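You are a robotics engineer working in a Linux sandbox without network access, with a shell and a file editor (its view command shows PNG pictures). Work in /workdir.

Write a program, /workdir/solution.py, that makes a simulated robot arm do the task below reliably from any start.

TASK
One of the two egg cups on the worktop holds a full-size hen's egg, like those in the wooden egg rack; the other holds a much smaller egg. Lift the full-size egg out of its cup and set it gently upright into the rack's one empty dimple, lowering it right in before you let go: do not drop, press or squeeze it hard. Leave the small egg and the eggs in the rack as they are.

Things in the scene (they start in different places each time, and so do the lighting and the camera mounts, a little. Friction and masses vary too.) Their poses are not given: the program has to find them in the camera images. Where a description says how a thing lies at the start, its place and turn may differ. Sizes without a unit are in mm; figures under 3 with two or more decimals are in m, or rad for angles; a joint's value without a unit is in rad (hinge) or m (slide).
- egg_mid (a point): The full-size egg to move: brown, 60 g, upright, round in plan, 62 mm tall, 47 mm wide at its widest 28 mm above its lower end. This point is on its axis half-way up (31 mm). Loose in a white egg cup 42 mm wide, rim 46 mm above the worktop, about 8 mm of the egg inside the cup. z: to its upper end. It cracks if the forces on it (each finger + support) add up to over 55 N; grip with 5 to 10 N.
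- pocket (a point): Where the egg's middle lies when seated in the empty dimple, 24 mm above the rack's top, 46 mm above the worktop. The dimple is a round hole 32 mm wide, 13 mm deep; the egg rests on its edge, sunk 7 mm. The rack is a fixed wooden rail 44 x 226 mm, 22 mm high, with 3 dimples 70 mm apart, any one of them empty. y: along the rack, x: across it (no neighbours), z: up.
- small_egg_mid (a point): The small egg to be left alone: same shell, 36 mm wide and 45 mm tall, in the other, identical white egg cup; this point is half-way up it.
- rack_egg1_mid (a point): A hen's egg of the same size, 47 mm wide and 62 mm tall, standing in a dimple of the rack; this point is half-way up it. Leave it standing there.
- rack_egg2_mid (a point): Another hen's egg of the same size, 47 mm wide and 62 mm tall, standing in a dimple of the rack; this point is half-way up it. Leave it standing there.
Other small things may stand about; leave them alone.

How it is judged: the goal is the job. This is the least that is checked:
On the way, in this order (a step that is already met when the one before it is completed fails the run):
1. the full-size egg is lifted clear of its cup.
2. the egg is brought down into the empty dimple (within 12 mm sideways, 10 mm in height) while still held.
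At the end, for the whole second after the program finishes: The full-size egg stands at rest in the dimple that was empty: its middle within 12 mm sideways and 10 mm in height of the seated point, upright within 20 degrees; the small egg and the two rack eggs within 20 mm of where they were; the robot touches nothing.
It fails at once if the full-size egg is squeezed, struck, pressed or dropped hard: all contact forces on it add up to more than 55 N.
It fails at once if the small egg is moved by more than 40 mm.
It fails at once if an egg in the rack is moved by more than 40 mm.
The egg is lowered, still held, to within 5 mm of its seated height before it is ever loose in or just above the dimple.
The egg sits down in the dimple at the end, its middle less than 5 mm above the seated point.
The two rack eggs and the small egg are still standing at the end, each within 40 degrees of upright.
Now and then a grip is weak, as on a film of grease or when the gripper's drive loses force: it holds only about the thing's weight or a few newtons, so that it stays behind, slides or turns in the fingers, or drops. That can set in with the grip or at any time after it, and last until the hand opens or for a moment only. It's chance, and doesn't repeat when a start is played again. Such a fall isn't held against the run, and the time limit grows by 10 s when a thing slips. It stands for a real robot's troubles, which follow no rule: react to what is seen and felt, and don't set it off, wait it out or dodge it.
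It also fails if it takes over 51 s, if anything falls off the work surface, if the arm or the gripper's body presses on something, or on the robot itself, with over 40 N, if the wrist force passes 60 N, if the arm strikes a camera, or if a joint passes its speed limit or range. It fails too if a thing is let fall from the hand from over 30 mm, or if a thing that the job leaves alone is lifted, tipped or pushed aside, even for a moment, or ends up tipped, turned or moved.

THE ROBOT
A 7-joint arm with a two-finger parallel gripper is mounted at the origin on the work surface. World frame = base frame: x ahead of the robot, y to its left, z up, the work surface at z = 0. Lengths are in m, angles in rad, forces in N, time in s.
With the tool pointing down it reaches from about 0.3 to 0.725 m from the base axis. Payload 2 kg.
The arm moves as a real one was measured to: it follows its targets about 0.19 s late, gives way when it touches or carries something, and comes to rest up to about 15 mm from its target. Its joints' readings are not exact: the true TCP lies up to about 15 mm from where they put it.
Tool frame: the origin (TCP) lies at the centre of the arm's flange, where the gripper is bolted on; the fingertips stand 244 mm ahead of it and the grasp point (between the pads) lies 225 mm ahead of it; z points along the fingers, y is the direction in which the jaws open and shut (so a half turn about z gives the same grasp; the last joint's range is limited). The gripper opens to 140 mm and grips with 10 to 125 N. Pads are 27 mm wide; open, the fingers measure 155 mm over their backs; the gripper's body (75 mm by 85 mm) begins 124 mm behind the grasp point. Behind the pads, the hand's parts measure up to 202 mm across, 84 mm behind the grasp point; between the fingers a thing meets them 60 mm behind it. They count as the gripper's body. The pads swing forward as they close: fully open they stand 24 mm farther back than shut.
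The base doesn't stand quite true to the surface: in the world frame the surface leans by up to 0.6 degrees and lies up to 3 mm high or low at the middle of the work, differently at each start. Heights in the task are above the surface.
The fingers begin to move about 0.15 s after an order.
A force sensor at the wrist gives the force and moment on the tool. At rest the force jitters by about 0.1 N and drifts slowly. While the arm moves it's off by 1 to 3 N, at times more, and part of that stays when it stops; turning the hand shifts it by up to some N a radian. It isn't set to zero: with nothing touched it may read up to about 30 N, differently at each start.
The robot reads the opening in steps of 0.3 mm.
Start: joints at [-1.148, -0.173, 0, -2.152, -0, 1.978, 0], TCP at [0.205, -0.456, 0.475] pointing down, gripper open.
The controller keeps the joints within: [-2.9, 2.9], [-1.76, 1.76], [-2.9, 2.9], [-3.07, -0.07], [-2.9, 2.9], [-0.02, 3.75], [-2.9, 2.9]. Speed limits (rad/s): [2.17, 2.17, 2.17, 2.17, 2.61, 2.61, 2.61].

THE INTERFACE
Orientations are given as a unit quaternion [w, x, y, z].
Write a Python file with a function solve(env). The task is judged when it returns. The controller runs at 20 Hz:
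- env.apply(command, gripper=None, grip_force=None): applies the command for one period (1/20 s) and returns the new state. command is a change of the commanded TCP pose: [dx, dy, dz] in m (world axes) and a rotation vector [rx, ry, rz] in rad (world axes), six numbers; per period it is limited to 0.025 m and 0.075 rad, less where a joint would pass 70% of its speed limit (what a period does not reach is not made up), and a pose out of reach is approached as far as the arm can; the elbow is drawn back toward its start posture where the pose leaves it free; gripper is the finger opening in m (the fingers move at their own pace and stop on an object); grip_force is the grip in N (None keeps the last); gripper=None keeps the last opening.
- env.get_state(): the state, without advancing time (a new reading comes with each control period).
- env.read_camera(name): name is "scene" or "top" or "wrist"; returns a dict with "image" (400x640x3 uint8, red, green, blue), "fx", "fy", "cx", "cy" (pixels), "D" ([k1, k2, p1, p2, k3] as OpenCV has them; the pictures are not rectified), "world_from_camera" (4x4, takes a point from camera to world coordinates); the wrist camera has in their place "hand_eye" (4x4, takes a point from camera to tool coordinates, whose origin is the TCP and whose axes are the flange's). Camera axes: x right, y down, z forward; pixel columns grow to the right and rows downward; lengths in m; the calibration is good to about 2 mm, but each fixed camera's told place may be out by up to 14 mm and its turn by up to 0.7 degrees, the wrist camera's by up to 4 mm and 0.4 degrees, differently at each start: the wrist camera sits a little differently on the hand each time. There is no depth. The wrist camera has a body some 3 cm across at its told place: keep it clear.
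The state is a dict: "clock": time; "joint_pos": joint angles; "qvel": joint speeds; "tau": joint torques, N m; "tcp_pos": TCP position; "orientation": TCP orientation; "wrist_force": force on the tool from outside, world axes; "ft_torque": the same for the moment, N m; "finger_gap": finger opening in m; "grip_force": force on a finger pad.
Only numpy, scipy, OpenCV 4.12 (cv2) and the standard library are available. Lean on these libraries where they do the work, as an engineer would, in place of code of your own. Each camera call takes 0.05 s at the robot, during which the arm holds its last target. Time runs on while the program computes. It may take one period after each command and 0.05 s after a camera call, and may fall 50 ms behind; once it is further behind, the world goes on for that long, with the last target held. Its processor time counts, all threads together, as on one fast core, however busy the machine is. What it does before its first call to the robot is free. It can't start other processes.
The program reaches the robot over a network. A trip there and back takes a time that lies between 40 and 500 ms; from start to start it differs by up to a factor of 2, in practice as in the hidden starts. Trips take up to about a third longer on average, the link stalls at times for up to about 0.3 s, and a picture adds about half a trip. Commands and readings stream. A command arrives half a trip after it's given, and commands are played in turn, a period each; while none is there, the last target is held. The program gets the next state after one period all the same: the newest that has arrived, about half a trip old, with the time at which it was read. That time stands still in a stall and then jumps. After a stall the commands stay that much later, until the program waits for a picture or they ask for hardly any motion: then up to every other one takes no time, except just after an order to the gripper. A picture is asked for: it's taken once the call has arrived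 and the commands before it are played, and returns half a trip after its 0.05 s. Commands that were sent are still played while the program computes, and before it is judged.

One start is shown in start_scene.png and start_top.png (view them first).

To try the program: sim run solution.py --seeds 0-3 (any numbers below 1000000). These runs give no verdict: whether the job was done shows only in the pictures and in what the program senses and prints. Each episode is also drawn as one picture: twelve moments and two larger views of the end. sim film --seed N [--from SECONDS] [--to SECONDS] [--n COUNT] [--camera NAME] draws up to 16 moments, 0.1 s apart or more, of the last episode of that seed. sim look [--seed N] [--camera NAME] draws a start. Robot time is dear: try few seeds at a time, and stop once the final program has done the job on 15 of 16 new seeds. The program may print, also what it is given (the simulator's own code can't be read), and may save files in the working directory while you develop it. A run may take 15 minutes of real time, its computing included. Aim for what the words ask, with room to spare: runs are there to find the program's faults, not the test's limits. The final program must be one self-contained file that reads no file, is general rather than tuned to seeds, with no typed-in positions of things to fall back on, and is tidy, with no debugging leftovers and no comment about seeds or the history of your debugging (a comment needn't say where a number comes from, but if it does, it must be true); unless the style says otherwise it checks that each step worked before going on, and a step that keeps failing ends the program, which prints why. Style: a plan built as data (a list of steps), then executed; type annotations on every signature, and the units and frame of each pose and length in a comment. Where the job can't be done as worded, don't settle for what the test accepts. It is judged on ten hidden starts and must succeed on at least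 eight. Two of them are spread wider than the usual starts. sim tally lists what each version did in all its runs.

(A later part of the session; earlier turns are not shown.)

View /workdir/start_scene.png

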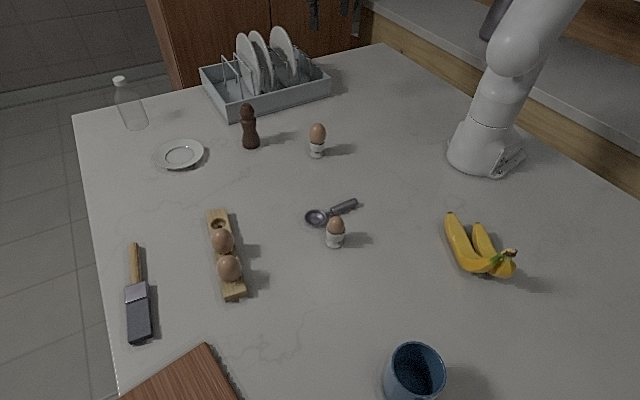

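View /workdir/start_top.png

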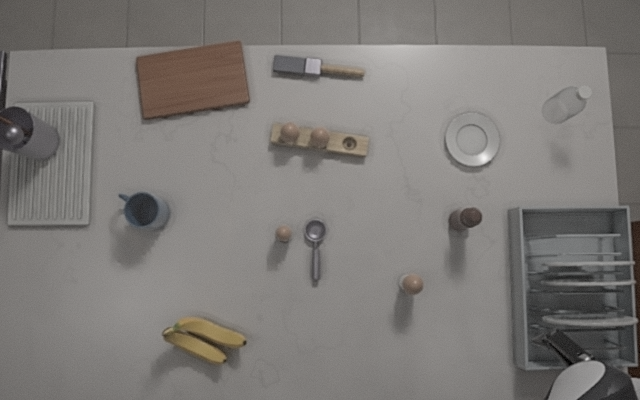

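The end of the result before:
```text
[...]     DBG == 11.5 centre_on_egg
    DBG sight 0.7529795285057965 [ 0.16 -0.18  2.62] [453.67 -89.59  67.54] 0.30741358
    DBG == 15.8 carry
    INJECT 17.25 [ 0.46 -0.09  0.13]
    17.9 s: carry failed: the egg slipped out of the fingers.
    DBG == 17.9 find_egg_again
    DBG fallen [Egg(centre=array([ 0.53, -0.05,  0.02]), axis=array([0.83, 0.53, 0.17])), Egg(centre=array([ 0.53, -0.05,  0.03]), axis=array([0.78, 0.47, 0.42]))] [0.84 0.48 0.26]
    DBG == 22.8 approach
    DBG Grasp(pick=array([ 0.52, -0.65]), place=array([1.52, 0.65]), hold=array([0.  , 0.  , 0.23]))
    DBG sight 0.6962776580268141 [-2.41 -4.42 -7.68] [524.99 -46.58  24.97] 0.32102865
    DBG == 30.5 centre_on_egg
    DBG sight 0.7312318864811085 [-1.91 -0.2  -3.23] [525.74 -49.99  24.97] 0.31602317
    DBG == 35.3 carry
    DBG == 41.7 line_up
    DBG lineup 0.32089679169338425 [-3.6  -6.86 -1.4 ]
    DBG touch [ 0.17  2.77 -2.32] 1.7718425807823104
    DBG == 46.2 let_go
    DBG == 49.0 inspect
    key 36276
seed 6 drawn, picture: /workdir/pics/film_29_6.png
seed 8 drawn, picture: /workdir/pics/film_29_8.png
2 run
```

View /workdir/pics/film_29_6.png

```bash
cd /workdir; wc -l solution.py; awk 'length>115{print FILENAME": "FNR}' solution.py; sed -n '/-- robot$/,/-- steps$/p' solution.py
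```

```bash
cd /workdir; sed -n '/-- steps$/,$p' solution.py; sed -n 1,55p solution.py
```

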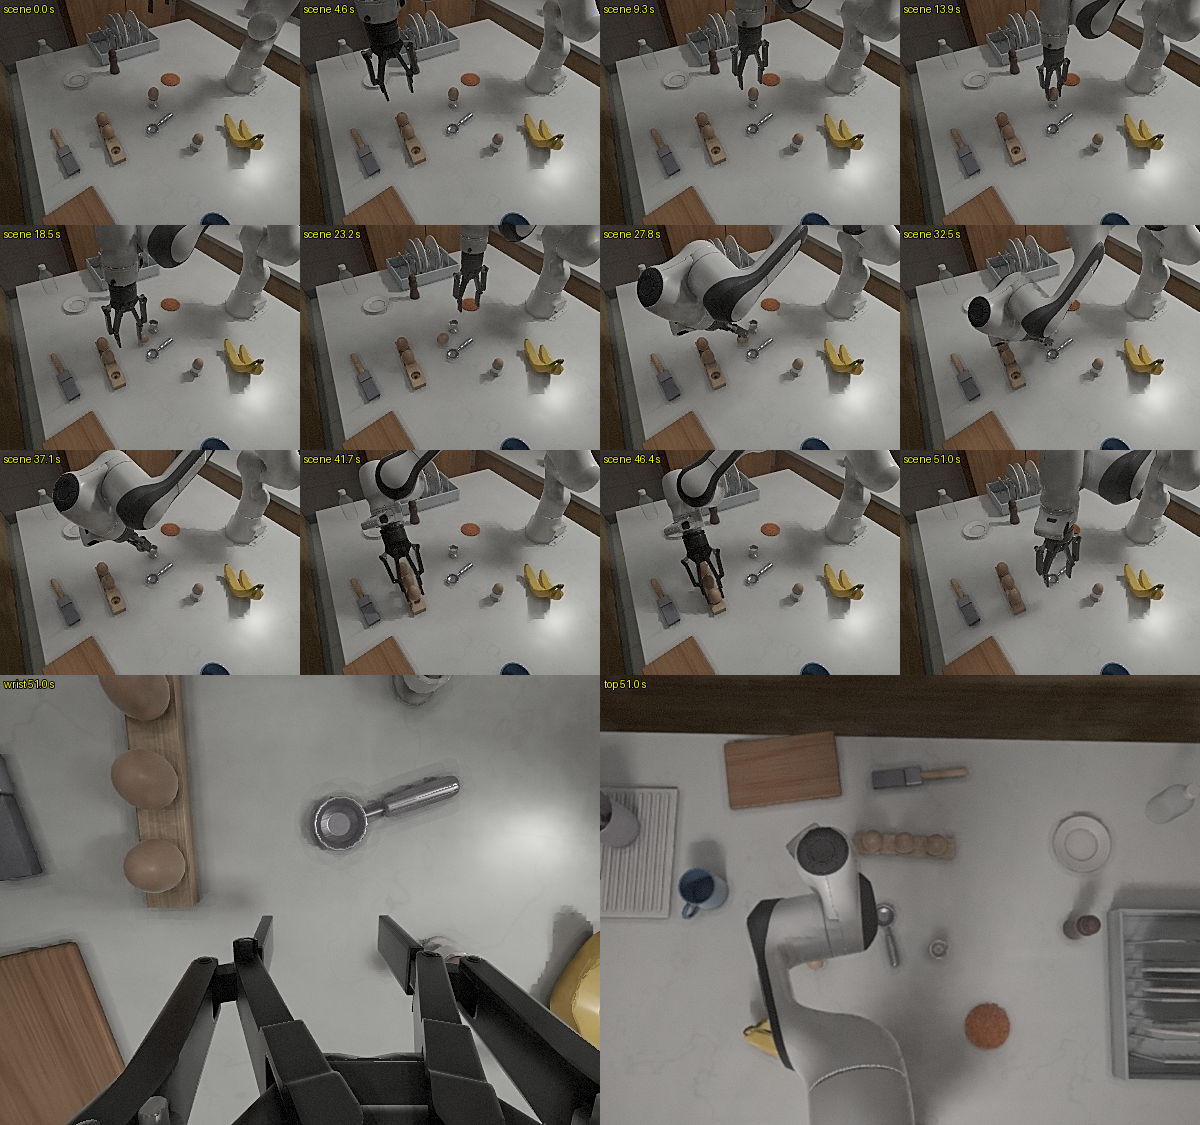

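```text
1137 solution.py
solution.py: 795
# --------------------------------------------------------------------- robot

PERIOD = 0.05  # s
GRIP_FORCE = 10.0  # N, the gripper's least
OPEN_GAP, SHUT_GAP = 0.074, 0.036  # m: the openings ordered around the egg and to grip it
HOLDING_GAP = 0.042  # m: jaws closer than this have lost the egg

# Modified Denavit-Hartenberg rows: a (m), d (m), alpha (quarter turns).
LINKS = [(0, 0.333, 0), (0, 0, -1), (0, 0.316, 1), (0.0825, 0, 1),
         (-0.0825, 0.384, -1), (0, 0, 1), (0.088, 0.107, 1)]
JOINT_LOW = np.array([-2.8, -1.66, -2.8, -2.97, -2.8, 0.08, -2.8])  # rad, with a margin
JOINT_HIGH = np.array([2.8, 1.66, 2.8, -0.75, 2.8, 3.65, 2.8])  # rad; the elbow is kept from straightening
JOINT_SPEED = 1.25  # rad/s, short of where the controller cuts commands
# The arm follows its target like a spring that pulls against dry friction.
JOINT_STIFFNESS = np.diag([40.0, 30, 50, 25, 35, 25, 10])  # N m / rad
TCP_STIFFNESS = np.diag([400.0, 400, 400, 15, 15, 15])  # N / m and N m / rad
FRICTION = np.array([0.15, 0.8, 0.15, 0.72, 0.52, 0.64, 0.28])  # N m, kept on the low side
SAG = np.array([0, -0.3, 0, 0.05, 0, 0.03, 0.04])  # N m that the spring must give at rest


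def tool_turn(angles: Array) -> Rotation:
    """Tool to world from the hand's angles (rad): yaw of tool x about world z, pitch about tool y.

    At zero pitch the fingers point down.
    """
    return Rotation.from_euler("ZXY", [angles[0], np.pi, angles[1]])


def kinematics(joints: Array) -> tuple[Array, Rotation, Array]:
    """The TCP's place (m, world), turn (tool to world) and Jacobian at joint angles (rad)."""
    twists = [link[2] * np.pi / 2 for link in LINKS]
    place, axes, pivots, hinges = np.zeros(3), np.eye(3), [], []
    for (a, d, _), local in zip(LINKS, Rotation.from_euler("XZ", np.c_[twists, joints]).as_matrix()):
        place = place + a * axes[:, 0]
        axes = axes @ local
        place = place + d * axes[:, 2]
        pivots.append(place)
        hinges.append(axes[:, 2])
    return place, Rotation.from_matrix(axes), np.c_[np.cross(hinges, place - pivots), hinges].T


def joint_path(joints: Array, start: Array, end: Array) -> Array:
    """Joint angles (rad) at even steps from start to end, beginning near joints (rad).

    start and end each hold a grip point (m, world) and the hand's angles (rad).
    """
    path = []
    for pose in np.linspace(start, end, 12):
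        turn = tool_turn(pose[3:])
        place, present, jacobian = kinematics(joints)
        error = np.r_[pose[:3] - turn.apply(GRIP_POINT) - place, (turn * present.inv()).as_rotvec()]
        joints = joints + np.linalg.pinv(jacobian, rcond=0.01) @ error
        path.append(joints)
    return np.array(path)


def reachable(joints: Array, poses: list[Array]) -> bool:
    """Whether the arm, from joints (rad), can pass through poses (as for joint_path)."""
    for start, end in zip(poses, poses[1:]):
        path = joint_path(joints, start, end)
        if np.any((path < JOINT_LOW) | (path > JOINT_HIGH)):
            return False
        joints = path[-1]
    return True


class Robot:
    """Moves the grip point, making up for the friction in the arm's joints."""

    def __init__(self, env: Any) -> None:
        self.env = env
        self.state = env.get_state()
        self.goal = self.position  # where the grip point should be: m, world
        x, y, _ = self.turn.apply([1.0, 0.0, 0.0])
        self.angles = np.array([np.arctan2(y, x), 0.0])  # the hand's wanted yaw and pitch: rad
        self.frozen = False  # the push against friction is kept as it is
        self.holding = False  # the egg should be between the fingers
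        self.trim = np.zeros(3)  # added to the goal to get there in fact: m, world
        self.sent = np.array(self.state["tcp_pos"])  # commanded TCP: m, world
        self.sent_turn = self.turn  # commanded tool to world
        self.push = np.zeros(7)  # joint torques set against friction: N m
        self.mount_error = np.zeros(3)  # of the wrist camera's told place: m, tool
        self.lean = Rotation.identity()  # of the true hand from the one read, world axes

    @property
    def clock(self) -> float:
        """Time of the last reading: s."""
        return self.state["clock"]

    @property
    def turn(self) -> Rotation:
        """Tool to world, as read."""
        return Rotation.from_quat(np.roll(self.state["orientation"], -1))

    @property
    def position(self) -> Array:
        """The grip point, as read: m, world."""
        return self.state["tcp_pos"] + self.turn.apply(GRIP_POINT)

    @property
    def gap(self) -> float:
        """The jaws' opening: m."""
        return self.state["finger_gap"]

    def to_world(self, points: Array) -> Array:
        """Points (m) from the tool frame into the world frame."""
        return self.position + (self.lean * self.turn).apply(points - GRIP_POINT)

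    def to_tool(self, points: Array) -> Array:
        """Points (m) from the world frame into the tool frame."""
        return GRIP_POINT + (self.lean * self.turn).apply(points - self.position, inverse=True)

    def friction_lead(self, tcp: Array, turn: Rotation) -> Array:
        """How far (m and rad, world) to aim past a TCP pose (m, world) so that no joint sticks short."""
        jacobian = kinematics(self.state["joint_pos"])[2]
        error = np.r_[tcp - self.state["tcp_pos"], (turn * self.turn.inv()).as_rotvec()]
        to_go = np.linalg.pinv(jacobian, rcond=0.01) @ error  # rad
        if not self.frozen:
            self.push += 0.5 * (SAG + FRICTION * np.tanh(to_go / 0.003) - self.push)
        stiffness = JOINT_STIFFNESS + jacobian.T @ TCP_STIFFNESS @ jacobian
        return jacobian @ np.linalg.solve(stiffness, self.push)

    def tick(self, gap: float | None = None) -> None:
        """Command the goal for one period, and a new opening (m) if one is given."""
        turn = tool_turn(self.angles)
        tcp = self.goal - turn.apply(GRIP_POINT)
        lead = self.friction_lead(tcp, turn)
        target, turn = tcp + self.trim + lead[:3], Rotation.from_rotvec(lead[3:]) * turn
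        shift, spin = target - self.sent, (turn * self.sent_turn.inv()).as_rotvec()
        command = np.r_[shift, spin] / max(1.0, norm(shift) / 0.024, norm(spin) / 0.07)
        self.state = self.env.apply(command, gripper=gap, grip_force=None if gap is None else GRIP_FORCE)
        self.sent = self.sent + command[:3]
        self.sent_turn = Rotation.from_rotvec(command[3:]) * self.sent_turn
        if self.holding and self.gap < HOLDING_GAP:
            self.holding = False
            raise StepFailed("the egg slipped out of the fingers")

    def wait(self, seconds: float) -> None:
        for _ in range(round(seconds / PERIOD)):
            self.tick()

    def move(self, goal: Array, angles: Array | None = None, pace: float = 1.0) -> None:
        """Go smoothly and straight to goal (m, world) and hand angles (rad); pace scales the speed."""
        angles = self.angles if angles is None else angles
        start, end = np.r_[self.goal, self.angles], np.r_[goal, angles]
        way, swing = norm(goal - self.goal), norm(angles - self.angles)
        joint_steps = np.diff(joint_path(self.state["joint_pos"], start, end), axis=0)
        joint_time = 1.875 * np.abs(joint_steps).max() * len(joint_steps) / JOINT_SPEED  # peak = 1.875 mean
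        seconds = max(np.hypot(way / 0.23, swing / 0.7), 2.8 * np.sqrt(way) / pace, min(joint_time, 6.0), 0.2)
        self.frozen = False
        for t in np.linspace(0, 1, round(seconds / PERIOD) + 1)[1:]:
            self.goal, self.angles = np.split(start + t**3 * (10 - 15 * t + 6 * t**2) * (end - start), [3])
            self.tick()

    def ease_off(self) -> None:
        """Stay at the present height, without pressing on what is below."""
        self.goal, self.frozen = np.r_[self.goal[:2], self.position[2]], True

    def rest(self) -> None:
        """Wait until the arm has caught up and stands still."""
        self.wait(0.3)
        for _ in range(10):
            position, clock = self.position, self.clock
            self.wait(0.1)
            if norm(self.position - position) < 0.004 * (self.clock - clock):
                return

    def correct(self, error: Array) -> None:
        """Run one period, working a share of a position error (m, world) into the trim."""
        clock = self.clock
        self.tick()
        if self.clock > clock:
            self.trim = np.clip(self.trim + 1.4 * PERIOD * error, -0.01, 0.01)

    def settle(self, tolerance: float) -> None:
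        """Bring the grip point to rest within about tolerance (m) of its goal."""
        self.rest()
        force = np.array(self.state["wrist_force"])
        for _ in range(30):
            error = self.goal - self.position
            if norm(error * [1, 1, 0.5]) < tolerance:
                return
            if norm(self.state["wrist_force"] - force) > 4.0:
                self.trim = np.zeros(3)
                raise StepFailed("something is in the hand's way")
            self.correct(error)
        if norm(self.goal - self.position) > tolerance + 0.004:
            raise StepFailed("the arm does not reach its goal")

    def slide_jaws(self, gap: float, speed: float) -> None:
        """Move the jaws to an opening (m) at speed (m/s), with the hand kept still."""
        self.frozen = True
        for opening in np.linspace(self.gap, gap, int(abs(gap - self.gap) / speed / PERIOD) + 2)[1:]:
            self.tick(gap=float(opening))
        self.wait(0.35)

    def photograph(self, name: str) -> View:
        """A camera's view, placed as told: the wrist camera's is in the tool frame."""
        shot = self.env.read_camera(name)
        self.state = self.env.get_state()
        pose = np.array(shot["hand_eye" if name == "wrist" else "world_from_camera"])
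        matrix = np.array([[shot["fx"], 0, shot["cx"]], [0, shot["fy"], shot["cy"]], [0, 0, 1]])
        return View(shot["image"], matrix, np.array(shot["D"]), pose[:3, 3], Rotation.from_matrix(pose[:3, :3]))

    def in_world(self, view: View) -> View:
        """A wrist view, taken at the present pose, moved from the tool frame to the world frame."""
        origin = self.to_world(view.origin + self.mount_error)
        return replace(view, origin=origin, turn=self.lean * self.turn * view.turn)

    def look(self) -> View:
        """The wrist camera's view in the world frame; the arm should be at rest."""
        return self.in_world(self.photograph("wrist"))

    def hides(self, points: Array, eye: Array) -> Array:
        """Which points the hand may hide from the wrist camera at eye (all m, world)."""
        local, camera = self.to_tool(points), self.to_tool(eye)
        hidden = np.zeros(len(points), bool)
        for x in np.linspace(-0.6, 0.6, 5) * PAD_WIDTH:
            share = (x - camera[0]) / np.maximum(local[:, 0] - camera[0], 1e-6)
            _, y, z = (camera + share[:, None] * (local - camera)).T
            opening = np.interp(z, [0.10, 0.11, 0.17], [0.0, 0.012, self.gap / 2 - 0.002])
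            hidden |= (share < 1) & (z < TIP_SHUT) & (abs(y) >= opening)
        return hidden


# ----------------------------------------------------------------------- job

MID_REACH = 0.5  # m from the base
STANDOFF = 0.07  # m back from a grasp, where the fingertips are still clear of the egg


@dataclass(frozen=True)
class Grasp:
    pick: Array  # the hand's yaw and pitch at the egg: rad
    place: Array  # the hand's yaw and pitch at the dimple: rad
    hold: Array  # where the egg's centre goes in the hand: m, tool


class Job:
    """What is known so far; the steps fill it in."""

    first_views: dict[str, View]  # of the fixed cameras, before anything moved
    rack: Rack
    clutter: Array  # things to keep clear of: rows of x, y and top z (m, world)
    cup: Array  # centre of the egg while it was in its cup: m, world
    source: Egg  # the egg as it last stood, outside the hand (world)
    grasp: Grasp
    held: Egg  # the egg in the hand (tool frame)
    grip_gap: float  # the opening when the egg was gripped: m

    def __init__(self, env: Any) -> None:
        self.robot = Robot(env)
        self.home = self.robot.goal  # grip point at the start: m, world

    @property
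    def worktop(self) -> float:
        """The worktop's level at the rack: m, world z."""
        return self.rack.middle[2] - RACK_HEIGHT

    def keep_clear(self, centre: Array, top: float) -> None:
        """Note an egg-wide thing at centre (m, world) that reaches up to world z = top (m)."""
        ring = centre + EGG_RADIUS * heading(np.linspace(0, 2 * np.pi, 16))
        ring[:, 2] = top
        self.clutter = np.vstack([self.clutter, ring])

    def travel(self, goal: Array, angles: Array) -> None:
        """Go to goal (m, world) and hand angles (rad), passing over whatever stands on the way."""
        robot = self.robot
        near = level_distance(self.clutter, np.linspace(robot.goal, goal, 30)) < 0.06
        safe = self.clutter[near, 2].max(initial=EGG_TOP) + (0.050 if robot.holding else 0.035)
        pace = 0.7 if robot.holding else 1.0
        if norm((goal - robot.goal)[:2]) > 0.015 or abs(angles[0] - robot.angles[0]) > 0.2:
            if robot.goal[2] < safe - 0.005:
                robot.move(np.r_[robot.goal[:2], safe], pace=pace)
            robot.move(np.r_[goal[:2], max(safe, goal[2])], angles, pace)
            if goal[2] >= safe:
                return
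            robot.wait(0.2)
        robot.move(goal, angles, pace)

    def short_of_egg(self, distance: float) -> Array:
        """The grip point (m, world) that is a distance (m) back from the grasp, along the fingers."""
        offset = self.grasp.hold - GRIP_POINT + [0, 0, distance]
        return self.source.centre - tool_turn(self.grasp.pick).apply(offset)

    def grip_goal(self, centre: Array, angles: Array) -> Array:
        """The grip point that puts the held egg at centre (both m, world) with hand angles (rad)."""
        return centre - tool_turn(angles).apply(self.held.centre - GRIP_POINT)


def clearance(job: Job, angles: Array) -> float:
    """Room (m) between the clutter and the hand, open around the egg at angles (rad)."""
    profile = [(0.044, 0.240), (0.046, 0.215), (0.050, 0.190), (0.075, 0.165), (0.080, 0.140),
               (0.030, 0.165), (0.0, 0.150), (0.060, 0.100), (0.0, 0.100)]  # y, z: m, tool
    hand = np.array([(x, side * y, z) for y, z in profile for side in (-1, 1) for x in (-0.015, 0, 0.015)])
    hand = job.source.centre + tool_turn(angles).apply(hand - GRIP_POINT)
    return float(np.maximum(cdist(hand[:, :2], job.clutter[:, :2]), hand[:, 2:] - job.clutter[:, 2]).min())


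def choose_grasp(job: Job) -> Grasp:
    """A grasp with room and within reach that ends with the egg upright and the jaws across the rack.

    A leaning or lying egg is righted by pitching the hand, partly at each end of the carry.
    """
    robot, egg, rack = job.robot, job.source, job.rack
    tilt = float(np.arccos(egg.axis[2]))
    if tilt < np.radians(12):  # no more than a side view can be wrong by
        picks = [(rack.yaw + turn, 0.0, 0.0) for turn in np.radians(np.arange(-45, 91, 15))]
    else:
        toward = np.arctan2(egg.axis[1], egg.axis[0])
        picks = [(toward + halves * np.pi, tilt * (-1)**halves, share)
                 for halves in range(-2, 3) for share in (0.5, 0.4, 0.6, 0.7)]
    hold = GRIP_POINT + [0, 0, 0.005 * np.sin(tilt)]  # pitched fingertips reach lower
    grasps = [Grasp(np.array([yaw, -share * lean]), np.array([place_yaw, (1 - share) * lean]), hold)
              for yaw, lean, share in picks for place_yaw in (rack.yaw, rack.yaw + np.pi) if abs(yaw) < 3.4]

    def effort(grasp: Grasp) -> float:
        return norm(grasp.pick - robot.angles) + norm(grasp.place - grasp.pick) + 2 * grasp.place[1]**2

    rooms = [min(clearance(job, grasp.pick), 0.015) for grasp in grasps]
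    for room, grasp in sorted(zip(rooms, grasps), key=lambda pair: 0.002 * effort(pair[1]) - pair[0]):
        standoff = egg.centre - tool_turn(grasp.pick).apply([0, 0, STANDOFF])
        poses = [np.r_[robot.goal, robot.angles], np.r_[standoff, grasp.pick],
                 np.r_[egg.centre, grasp.pick], np.r_[rack.seat(), grasp.place]]
        if room > 0.004 and reachable(robot.state["joint_pos"], poses):
            return grasp
    raise StepFailed("there is no grasp of the egg with room and within reach")


def sight_egg(view: View, egg: Egg, trust: float) -> Egg:
    """Measure an egg near where it is expected (world).

    Its apparent size gives its height, which replaces the expected one by the share trust.
    """
    nearby = [blob.middle for blob in egg_blobs(view, egg.centre[2]) if norm(blob.middle - egg.centre) < 0.035]
    fits = [fit_egg(view, Egg(start, egg.axis)) for start in [egg.centre, *nearby]]
    seen, match = fit_egg(view, max(fits, key=lambda fit: fit[1])[0])
    if match < 0.6:  # it may lean
        seen, match = fit_egg(view, seen, 0.3)
    inner_ring = (egg_outline(seen, view.origin)[0] + seen.centre) / 2
    shell = np.median(sample(warmth(view.image), view.project(inner_ring)[None]))
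    if match < 0.52 or abs(seen.centre[2] - egg.centre[2]) > 0.035 or shell < WARM:
        raise StepFailed("no full-size egg is where one was expected")
    height = egg.centre[2] + trust * (seen.centre[2] - egg.centre[2])
    return Egg(view.on_plane(view.project(seen.centre), height)[0], egg.axis)


def look_from_side(job: Job, centre: Array) -> View:
    """Go beside an egg at centre (m, world), from where its lean shows, and take a picture."""
    robot = job.robot
    yaw = robot.angles[0]
    across = 0.14 * heading(yaw + np.pi / 2)
    aside = min((centre + across, centre - across), key=lambda place: abs(norm(place) - MID_REACH))
    goal = aside + 0.05 * heading(yaw)
    job.travel(np.r_[goal[:2], max(centre[2] + 0.08, EGG_TOP + 0.04)], np.array([yaw, 0.0]))
    robot.rest()
    return robot.look()


def sight_standing_egg(job: Job, centre: Array) -> Egg:
    """Measure an egg that stands at about centre (m, world), with its lean."""
    view = look_from_side(job, centre)
    egg = sight_egg(view, Egg(centre, UP), 0.0)
    return Egg(egg.centre, fit_leaning_egg(view, [egg]).axis)


def sight_held_egg(job: Job, view: View, way: Array, low: float, high: float) -> float:
    """Update the held egg; returns its shift (m), between low and high, along way (tool frame)."""
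    robot, held = job.robot, job.held
    shifts = np.linspace(low, high, 45)
    centres = held.centre + shifts[:, None] * way
    axis = robot.turn.apply(held.axis)
    scores = outline_scores(view, [Egg(centre, axis) for centre in robot.to_world(centres)])
    best = np.argmax(scores * np.interp(abs(shifts), [0.002, 0.005], [1.0, 0.87]))  # a big shift needs more proof
    job.held = replace(held, centre=centres[best])
    return float(shifts[best])


def sight_slide(job: Job, view: View) -> float:
    """Update the held egg; returns how far (m) it has slid down since it was last seen."""
    robot = job.robot
    down = robot.turn.apply(-UP, inverse=True)
    if robot.gap > job.grip_gap - 0.001:
        return sight_held_egg(job, view, down, -0.010, 0.024)
    # Narrower jaws hold only the egg's pointed half, and its shape tells how much of it.
    beyond_tips = EGG_ABOVE * np.sqrt(1 - (robot.gap / job.grip_gap)**2)
    slide = tip_depth(robot.gap) + beyond_tips - job.held.centre[2]
    job.held = replace(job.held, centre=job.held.centre + slide * down)
    return slide


def sight_fallen_egg(job: Job, near: Array) -> Egg:
    """Measure an egg on the worktop near a point (m, world), once it has stopped rolling.

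    It comes to rest with its point raised, so two views tell its ends apart.
    """
    def patch(view: View) -> Blob:
        blobs = [blob for blob in egg_blobs(view, job.worktop + EGG_RADIUS) if norm(blob.middle - near) < 0.07]
        if not blobs:
            raise StepFailed("the fallen egg is not where it was seen")
        return min(blobs, key=lambda blob: norm(blob.middle - near))

    for _ in range(12):
        above = job.robot.look()
        blob = patch(above)
        if norm(blob.middle - near) < 0.0007:
            break
        near = blob.middle
    else:
        raise StepFailed("the fallen egg keeps rolling")
    views = [above, look_from_side(job, near)]
    axes = [UP, *(unit(0.5 * UP + way * heading(blob.yaw)) for way in (-1, 1))]
    eggs = []
    for view in views:
        middle = patch(view).middle
        eggs.append(fit_leaning_egg(view, [Egg(middle - (EGG_ABOVE - EGG_BELOW) / 2 * axis, axis) for axis in axes]))
    axis = common_axis(views, eggs)
    egg, _ = fit_egg(above, Egg(eggs[0].centre, axis))
    height = job.worktop + EGG_RADIUS + (EGG_BELOW - EGG_RADIUS) * axis[2]**2
    return Egg(above.on_plane(above.project(egg.centre), height)[0], axis)


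def stray_egg(job: Job) -> Array | None:
    """Where (m, world) a fixed camera shows an egg on a part of the worktop that was bare at first."""
    for name, first in job.first_views.items():
        for blob in egg_blobs(job.robot.photograph(name), EGG_RADIUS):
            was_warm = sample(warmth(first.image), first.project(blob.middle)[None])[0, 0] > WARM
            if blob.width > FULL_SIZE and not was_warm and 0.28 < norm(blob.middle[:2]) < 0.76:
                return blob.middle
    return None


def touch_down(job: Job, centre: Array) -> bool:
    """Creep down with the held egg to about centre (m, world); returns whether it was felt to rest."""
    robot = job.robot
    level = job.grip_goal(centre, robot.angles)[2]
    floor = min(level, centre[2]) - 0.006  # keeps the fingertips off the support
    forces = []  # upward: N
    while robot.position[2] > floor and robot.goal[2] > floor - 0.012:
        robot.goal = robot.goal - 0.009 * PERIOD * UP
        robot.correct((robot.goal - robot.position) * [1, 1, 0])
        forces.append(robot.state["wrist_force"][2])
        support = min(forces[-2:]) - np.median(forces[:8])
        if robot.position[2] > level + 0.004:
            if support > 4.0:
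                raise StepFailed("the egg met something above its seat")
        elif support > 1.6:
            return True
    return False


# --------------------------------------------------------------------- steps
```

```text
# --------------------------------------------------------------------- steps

def survey(job: Job) -> None:
    """Find the rack, the eggs in their cups and the clutter from above."""
    job.robot.tick(gap=OPEN_GAP)
    job.first_views = {name: job.robot.photograph(name) for name in ("top", "scene")}
    top = job.first_views["top"]
    below = top.on_plane(top.matrix[:2, 2], RACK_HEIGHT)[0]
    job.rack = find_rack(top, below, 0.55, 0.005, np.radians(np.arange(-140.0, 40.0, 5.0)))
    eggs = egg_blobs(top, CUP_EGG_HEIGHT)
    full_size = [blob for blob in eggs if blob.width > FULL_SIZE]
    if not full_size:
        raise StepFailed("no full-size egg is in view")
    from_side = egg_blobs(job.first_views["scene"], CUP_EGG_HEIGHT)

    def doubt(blob: Blob) -> float:
        confirmed = any(norm(blob.middle - other.middle) < 0.045 for other in from_side)
        return abs(blob.width - 2 * EGG_RADIUS) + (0.0 if confirmed else 0.005)

    egg = min(full_size, key=doubt)
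    job.source = Egg(egg.middle, UP)

    clutter = find_clutter(top)
    rail = straight_edge(job.rack.middle, RACK_LENGTH / 2 * heading(job.rack.yaw), UP, 20)[0]
    clutter[level_distance(clutter, rail) < 0.04, 2] = LOW_TOP  # however dark, the rack is low
    job.clutter = clutter[level_distance(clutter, egg.middle) > 0.038]
    for other in eggs:
        if other is not egg:
            job.keep_clear(other.middle, EGG_TOP)


def calibrate_wrist(job: Job) -> None:
    """Go over the rack and find the wrist camera's true place from the fingertips."""
    robot, rack = job.robot, job.rack
    robot.move(rack.middle + 0.04 * heading(rack.yaw) + 0.19 * UP, np.array([rack.yaw, 0.0]))
    robot.rest()
    view = robot.photograph("wrist")
    points, normals = fingertip_outline(robot.gap)
    error, match = fit_outline(view, lambda shift: (points - shift, normals), np.full(3, 0.003), reach=9.0)
    if match < 0.55 or norm(error) > 0.012:
        raise StepFailed("the fingertips are not clear in the wrist picture")
    robot.mount_error = error


def measure_rack(job: Job) -> None:
    """Measure the rack from high up and from close by; its drift between the two is the hand's lean."""
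    robot, rough = job.robot, job.rack
    spread = np.array([0.01, 0.01, 0.01, 0.05])
    robot.lean = Rotation.identity()
    high = robot.look()
    rack = find_rack(high, rough.middle, 0.18, 0.002, rough.yaw + np.radians(np.arange(-6, 6.1, 1.5)))
    far, far_match = fit_rack(high, rack, spread, lambda points: robot.hides(points, high.origin))
    if far_match < 0.35:
        raise StepFailed("the rack is not clear in the wrist picture")
    job.travel(far.seat() + 0.075 * UP, np.array([far.yaw, 0.0]))
    robot.rest()
    shot = robot.photograph("wrist")
    low = robot.in_world(shot)
    near, _ = fit_rack(low, far, spread, lambda points: robot.hides(points, low.origin))
    drift = near.seat() - high.on_plane(high.project(far.seat()), near.seat()[2])[0]
    robot.lean = Rotation.from_rotvec(np.clip(np.cross(drift, UP) / (high.origin - low.origin)[2], -0.04, 0.04))
    low = robot.in_world(shot)
    near, match = fit_rack(low, near, spread, lambda points: robot.hides(points, low.origin))
    if match < 0.35:
        raise StepFailed("the empty dimple is not clear in the wrist picture")
    job.rack = near
    top_error = (near.middle - rough.middle) * [1, 1, 0]
    job.clutter = job.clutter + top_error
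    job.source = Egg(job.source.centre + top_error + job.worktop * UP, UP)
    for index in {-1, 0, 1} - {near.empty}:
        job.keep_clear(near.seat(index), EGG_TOP)


def measure_egg(job: Job) -> None:
    """Look at the egg in its cup from just above, and make sure of its size."""
    robot = job.robot
    job.travel(job.source.centre + 0.08 * UP, robot.angles)
    robot.rest()
    job.source = sight_egg(robot.look(), job.source, 0.0)
    job.cup = job.source.centre


def approach(job: Job) -> None:
    """Choose a grasp and bring the open fingers down beside the egg."""
    robot = job.robot
    job.grasp = choose_grasp(job)
    if norm(job.grasp.pick - robot.angles) > 0.1 or norm((job.short_of_egg(STANDOFF) - robot.goal)[:2]) > 0.006:
        job.travel(job.short_of_egg(STANDOFF), job.grasp.pick)
        robot.rest()
        job.source = sight_egg(robot.look(), job.source, 0.0)
        robot.move(job.short_of_egg(STANDOFF - 0.01))
    robot.move(job.short_of_egg(0.012), job.grasp.pick, 0.8)
    robot.settle(0.005)


def centre_on_egg(job: Job) -> None:
    """Measure the egg from close by and centre the fingers on it."""
    robot = job.robot
    job.source = sight_egg(robot.look(), job.source, 0.7)
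    robot.move(job.short_of_egg(0.0), pace=0.7)
    robot.settle(0.001)


def grip(job: Job) -> None:
    """Close slowly, check the width and force of the grip, and note how the egg sits in it."""
    robot = job.robot
    robot.slide_jaws(SHUT_GAP, 0.04)
    view = robot.look()
    force = robot.state["grip_force"]
    if not HOLDING_GAP < robot.gap < 0.051 or force < 0.5 * GRIP_FORCE:
        raise StepFailed(f"a poor grip, {robot.gap * 1000:.0f} mm wide with {force:.1f} N")
    job.grip_gap, robot.holding = robot.gap, True
    axis = robot.turn.apply(job.source.axis, inverse=True)
    job.held = Egg(robot.to_tool(job.source.centre) * [1, 0, 1], axis)
    sight_held_egg(job, view, np.array([1.0, 0.0, 0.0]), -0.004, 0.004)
    sight_held_egg(job, view, np.array([0.0, 1.0, 0.0]), -0.001, 0.001)


def lift(job: Job) -> None:
    """Raise the egg just clear and see that it has come along, firmly held."""
    robot = job.robot
    robot.move(robot.goal + 0.014 * UP, pace=0.5)
    robot.rest()
    if sight_slide(job, robot.look()) > 0.004:
        raise StepFailed("the egg slides in the fingers")
    if robot.state["grip_force"] < 0.5 * GRIP_FORCE:
        raise StepFailed("the grip has gone weak")


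def carry(job: Job) -> None:
    """Take the egg to just above the dimple; Robot.tick watches the grip on the way."""
    job.travel(job.grip_goal(job.rack.seat() + 0.025 * UP, job.grasp.place), job.grasp.place)
    job.robot.settle(0.004)


def line_up(job: Job) -> None:
    """Measure the held egg and the rack in one picture, and centre the egg over the dimple."""
    robot = job.robot
    view = robot.look()
    sight_slide(job, view)
    egg = robot.to_world(job.held.centre)

    def hidden(points: Array) -> Array:
        return robot.hides(points, view.origin) | behind_egg(points, egg, view.origin)

    # The readings' errors change once the hand is turned from how it measured the rack.
    turned = norm(robot.angles - [job.rack.yaw, 0.0]) > 0.2
    spread = np.array([0.005, 0.005, 0.001, 0.01] if turned else [0.002, 0.002, 0.0001, 0.002])
    rack, match = fit_rack(view, job.rack, spread, hidden, 14.0 if turned else 6.0)
    if match > 0.3 and norm(rack.seat() - job.rack.seat()) < 3.5 * spread[0]:
        job.rack = rack
    else:
        print("The rack is not clear past the egg; going by its earlier measurement.")
    robot.move(job.grip_goal(job.rack.seat() + 0.010 * UP, robot.angles), pace=0.7)
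    robot.settle(0.0015)


def lower(job: Job) -> None:
    """Lower the egg until the dimple bears it."""
    robot = job.robot
    if not touch_down(job, job.rack.seat()):
        # A weak grip passes on little force: the dimple pushes the egg up between the fingers.
        robot.ease_off()
        robot.rest()
        if sight_slide(job, robot.look()) > -0.002:
            raise StepFailed("the egg was not felt or seen to touch down")


def let_go(job: Job) -> None:
    """Open the fingers slowly, without moving the hand."""
    robot = job.robot
    robot.holding = False
    robot.ease_off()
    robot.wait(0.15)
    robot.slide_jaws(OPEN_GAP, 0.045)
    if robot.gap < OPEN_GAP - 0.012:
        raise StepFailed("the fingers have not opened")


def withdraw(job: Job) -> None:
    """Rise clear of the egg."""
    job.robot.move(job.robot.goal + 0.08 * UP, pace=0.8)
    job.robot.settle(0.01)


def inspect(job: Job) -> None:
    """See that the egg stands upright in the dimple."""
    seat = job.rack.seat()
    job.source = Egg(seat, UP)
    egg = sight_standing_egg(job, seat)
    job.source = Egg(seat, egg.axis)
    offset, degrees = norm(egg.centre - seat), np.degrees(np.arccos(egg.axis[2]))
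    report = f"the egg is {offset * 1000:.0f} mm from its seat and leans {degrees:.0f} degrees"
    if offset > 0.012 or degrees > 16:
        raise StepFailed(report)
    print(f"As seen, {report}.")


# ------------------------------------------------------------------ remedies

def pause(job: Job) -> None:
    """Let the arm and the readings catch up."""
    job.robot.rest()


def find_egg_again(job: Job) -> None:
    """Open, rise and find the egg: where it was taken from, in the dimple, or on the worktop."""
    robot = job.robot
    robot.slide_jaws(OPEN_GAP, 0.15)
    level = np.array([robot.angles[0], 0.0])
    below = [spot for spot in (Egg(job.rack.seat(), UP), job.source)
             if spot.axis[2] > 0.5 and norm((spot.centre - robot.position)[:2]) < 0.025]
    robot.move(np.r_[robot.goal[:2], max(robot.goal[2], EGG_TOP + 0.045)])
    if below:
        try:
            job.source = Egg(below[0].centre, sight_standing_egg(job, below[0].centre).axis)
            return
        except StepFailed:
            print("The egg is not below the hand; searching the worktop.")
    place = stray_egg(job)
    if place is None:
        job.travel((robot.goal + 2 * job.home) / 3, level)  # out of the cameras' way
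        place = stray_egg(job)
    if place is None:
        raise StepFailed("the egg is not to be seen lying free within reach")
    job.keep_clear(job.cup, job.worktop + CUP_HEIGHT)
    job.travel(place + 0.05 * heading(level[0]) + 0.10 * UP, level)
    robot.rest()
    job.source = sight_fallen_egg(job, place)


def put_back(job: Job) -> None:
    """Set a badly held egg down where it came from and open, to grip it afresh."""
    if job.robot.holding:
        touch_down(job, job.source.centre)
    let_go(job)


def back_up(job: Job) -> None:
    """Raise the held egg off whatever it met."""
    job.robot.move(job.robot.position + 0.012 * UP, pace=0.5)


# ---------------------------------------------------------------------- plan

@dataclass(frozen=True)
class Retry:
    remedy: Callable[[Job], None]  # done first
    resume: Callable[[Job], None]  # the step from which the plan then goes on


@dataclass(frozen=True)
class Step:
    action: Callable[[Job], None]  # checks its own result and raises StepFailed
    retry: Retry  # after a failure with the hand empty
    retry_holding: Retry | None = None  # after a failure with the egg still held
    retry_before: float = np.inf  # s: no retry is begun later than this


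REGRASP = Retry(find_egg_again, approach)
PLAN = [
    Step(survey, Retry(pause, survey)),
    Step(calibrate_wrist, Retry(pause, calibrate_wrist)),
    Step(measure_rack, Retry(pause, calibrate_wrist)),
    Step(measure_egg, Retry(pause, measure_egg)),
    Step(approach, REGRASP),
    Step(centre_on_egg, REGRASP),
    Step(grip, Retry(let_go, centre_on_egg)),
    Step(lift, REGRASP, Retry(put_back, centre_on_egg)),
    Step(carry, REGRASP, Retry(back_up, carry)),
    Step(line_up, REGRASP, Retry(back_up, carry)),
    Step(lower, REGRASP, Retry(back_up, carry)),
    Step(let_go, Retry(pause, let_go)),
    Step(withdraw, Retry(pause, withdraw)),
    Step(inspect, Retry(pause, approach), retry_before=38.0),
]
ATTEMPTS = 3  # of each step or remedy


def execute(plan: list[Step], job: Job) -> None:
    """Do the steps in turn, retrying as they say; one that keeps failing ends the run."""
    actions = [step.action for step in plan]
    failures: Counter[str] = Counter()
    index, remedy = 0, None
    while index < len(plan):
        step = plan[index]
        action = remedy or step.action
        try:
            action(job)
        except StepFailed as failure:
            name = action.__name__
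            failures[name] += 1
            print(f"{job.robot.clock:.1f} s: {name} failed: {failure}.")
            if failures[name] == ATTEMPTS or job.robot.clock > step.retry_before:
                print(f"Giving up, with no tries or time left: {failure}.")
                return
            if remedy is None:
                retry = step.retry_holding if job.robot.holding else step.retry
                index, remedy = actions.index(retry.resume), retry.remedy
        else:
            index, remedy = index if remedy else index + 1, None
    print(f"{job.robot.clock:.1f} s: the egg stands in the rack.")


def solve(env: Any) -> None:
    cv2.setNumThreads(1)
    execute(PLAN, Job(env))
"""Move the full-size egg from its cup into the empty dimple of the egg rack.

The top camera finds things roughly; the wrist camera measures them by fitting
their known outlines. PLAN, at the end of the file, lists the steps.

Units are m, rad, N and s; "px" marks pixels. Frames:
  world   the robot's base, z up, as the joint readings have it;
  tool    origin at the flange, z along the fingers, y the way the jaws move;
  camera  x right, y down, z forward.
An egg's "centre" is the point on its axis where it is widest.
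"""
from __future__ import annotations

from collections import Counter
from collections.abc import Callable
from dataclasses import dataclass, replace
from typing import Any

import cv2
import numpy as np
from scipy.optimize import least_squares
from scipy.spatial.distance import cdist
from scipy.spatial.transform import Rotation

Array = np.ndarray
Outline = tuple[Array, Array]  # points (m, world) and their outward normals (world)

UP = np.array([0.0, 0.0, 1.0])  # world

# The things: sizes in m, heights in m above the worktop.
EGG_RADIUS = 0.0231  # as its outline shows in the pictures
EGG_BELOW, EGG_ABOVE = 0.028, 0.034  # from the centre to the blunt and pointed ends
CUP_HEIGHT = 0.046
CUP_EGG_HEIGHT = 0.066  # centre of the egg in its cup
RACK_LENGTH, RACK_WIDTH, RACK_HEIGHT = 0.226, 0.044, 0.022
DIMPLE_RADIUS = 0.0167  # as its rim shows in the pictures
DIMPLE_PITCH = 0.070
SEAT_RISE = 0.021  # centre of a seated egg above the rack's top
LOW_TOP, EGG_TOP, TALL_TOP = 0.025, 0.080, 0.150  # allowed for flat things, standing eggs, tall things

# The hand: m, tool frame.
TIP_SHUT = 0.244  # z of the fingertips with the jaws shut
FINGER_LINK, LINK_INSET = 0.100, 0.005  # arc on which a pad swings back as it opens
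PAD_WIDTH = 0.027
GAP_EXCESS = 0.001  # by which the pads look farther apart than the opening reads
GRIP_POINT = np.array([0.0, 0.0, 0.228])  # where the egg's centre is to be held

WARM = 0.125  # log(red / blue) over the worktop's that marks eggshell and wood
DARK = 0.58  # share of the worktop's brightness below which a thing is too dark for an egg
FULL_SIZE = 0.035  # m: a full-size egg's patch of colour is wider than this, the small one's is not


class StepFailed(Exception):
    """A step did not do what it should; the message says why."""
```

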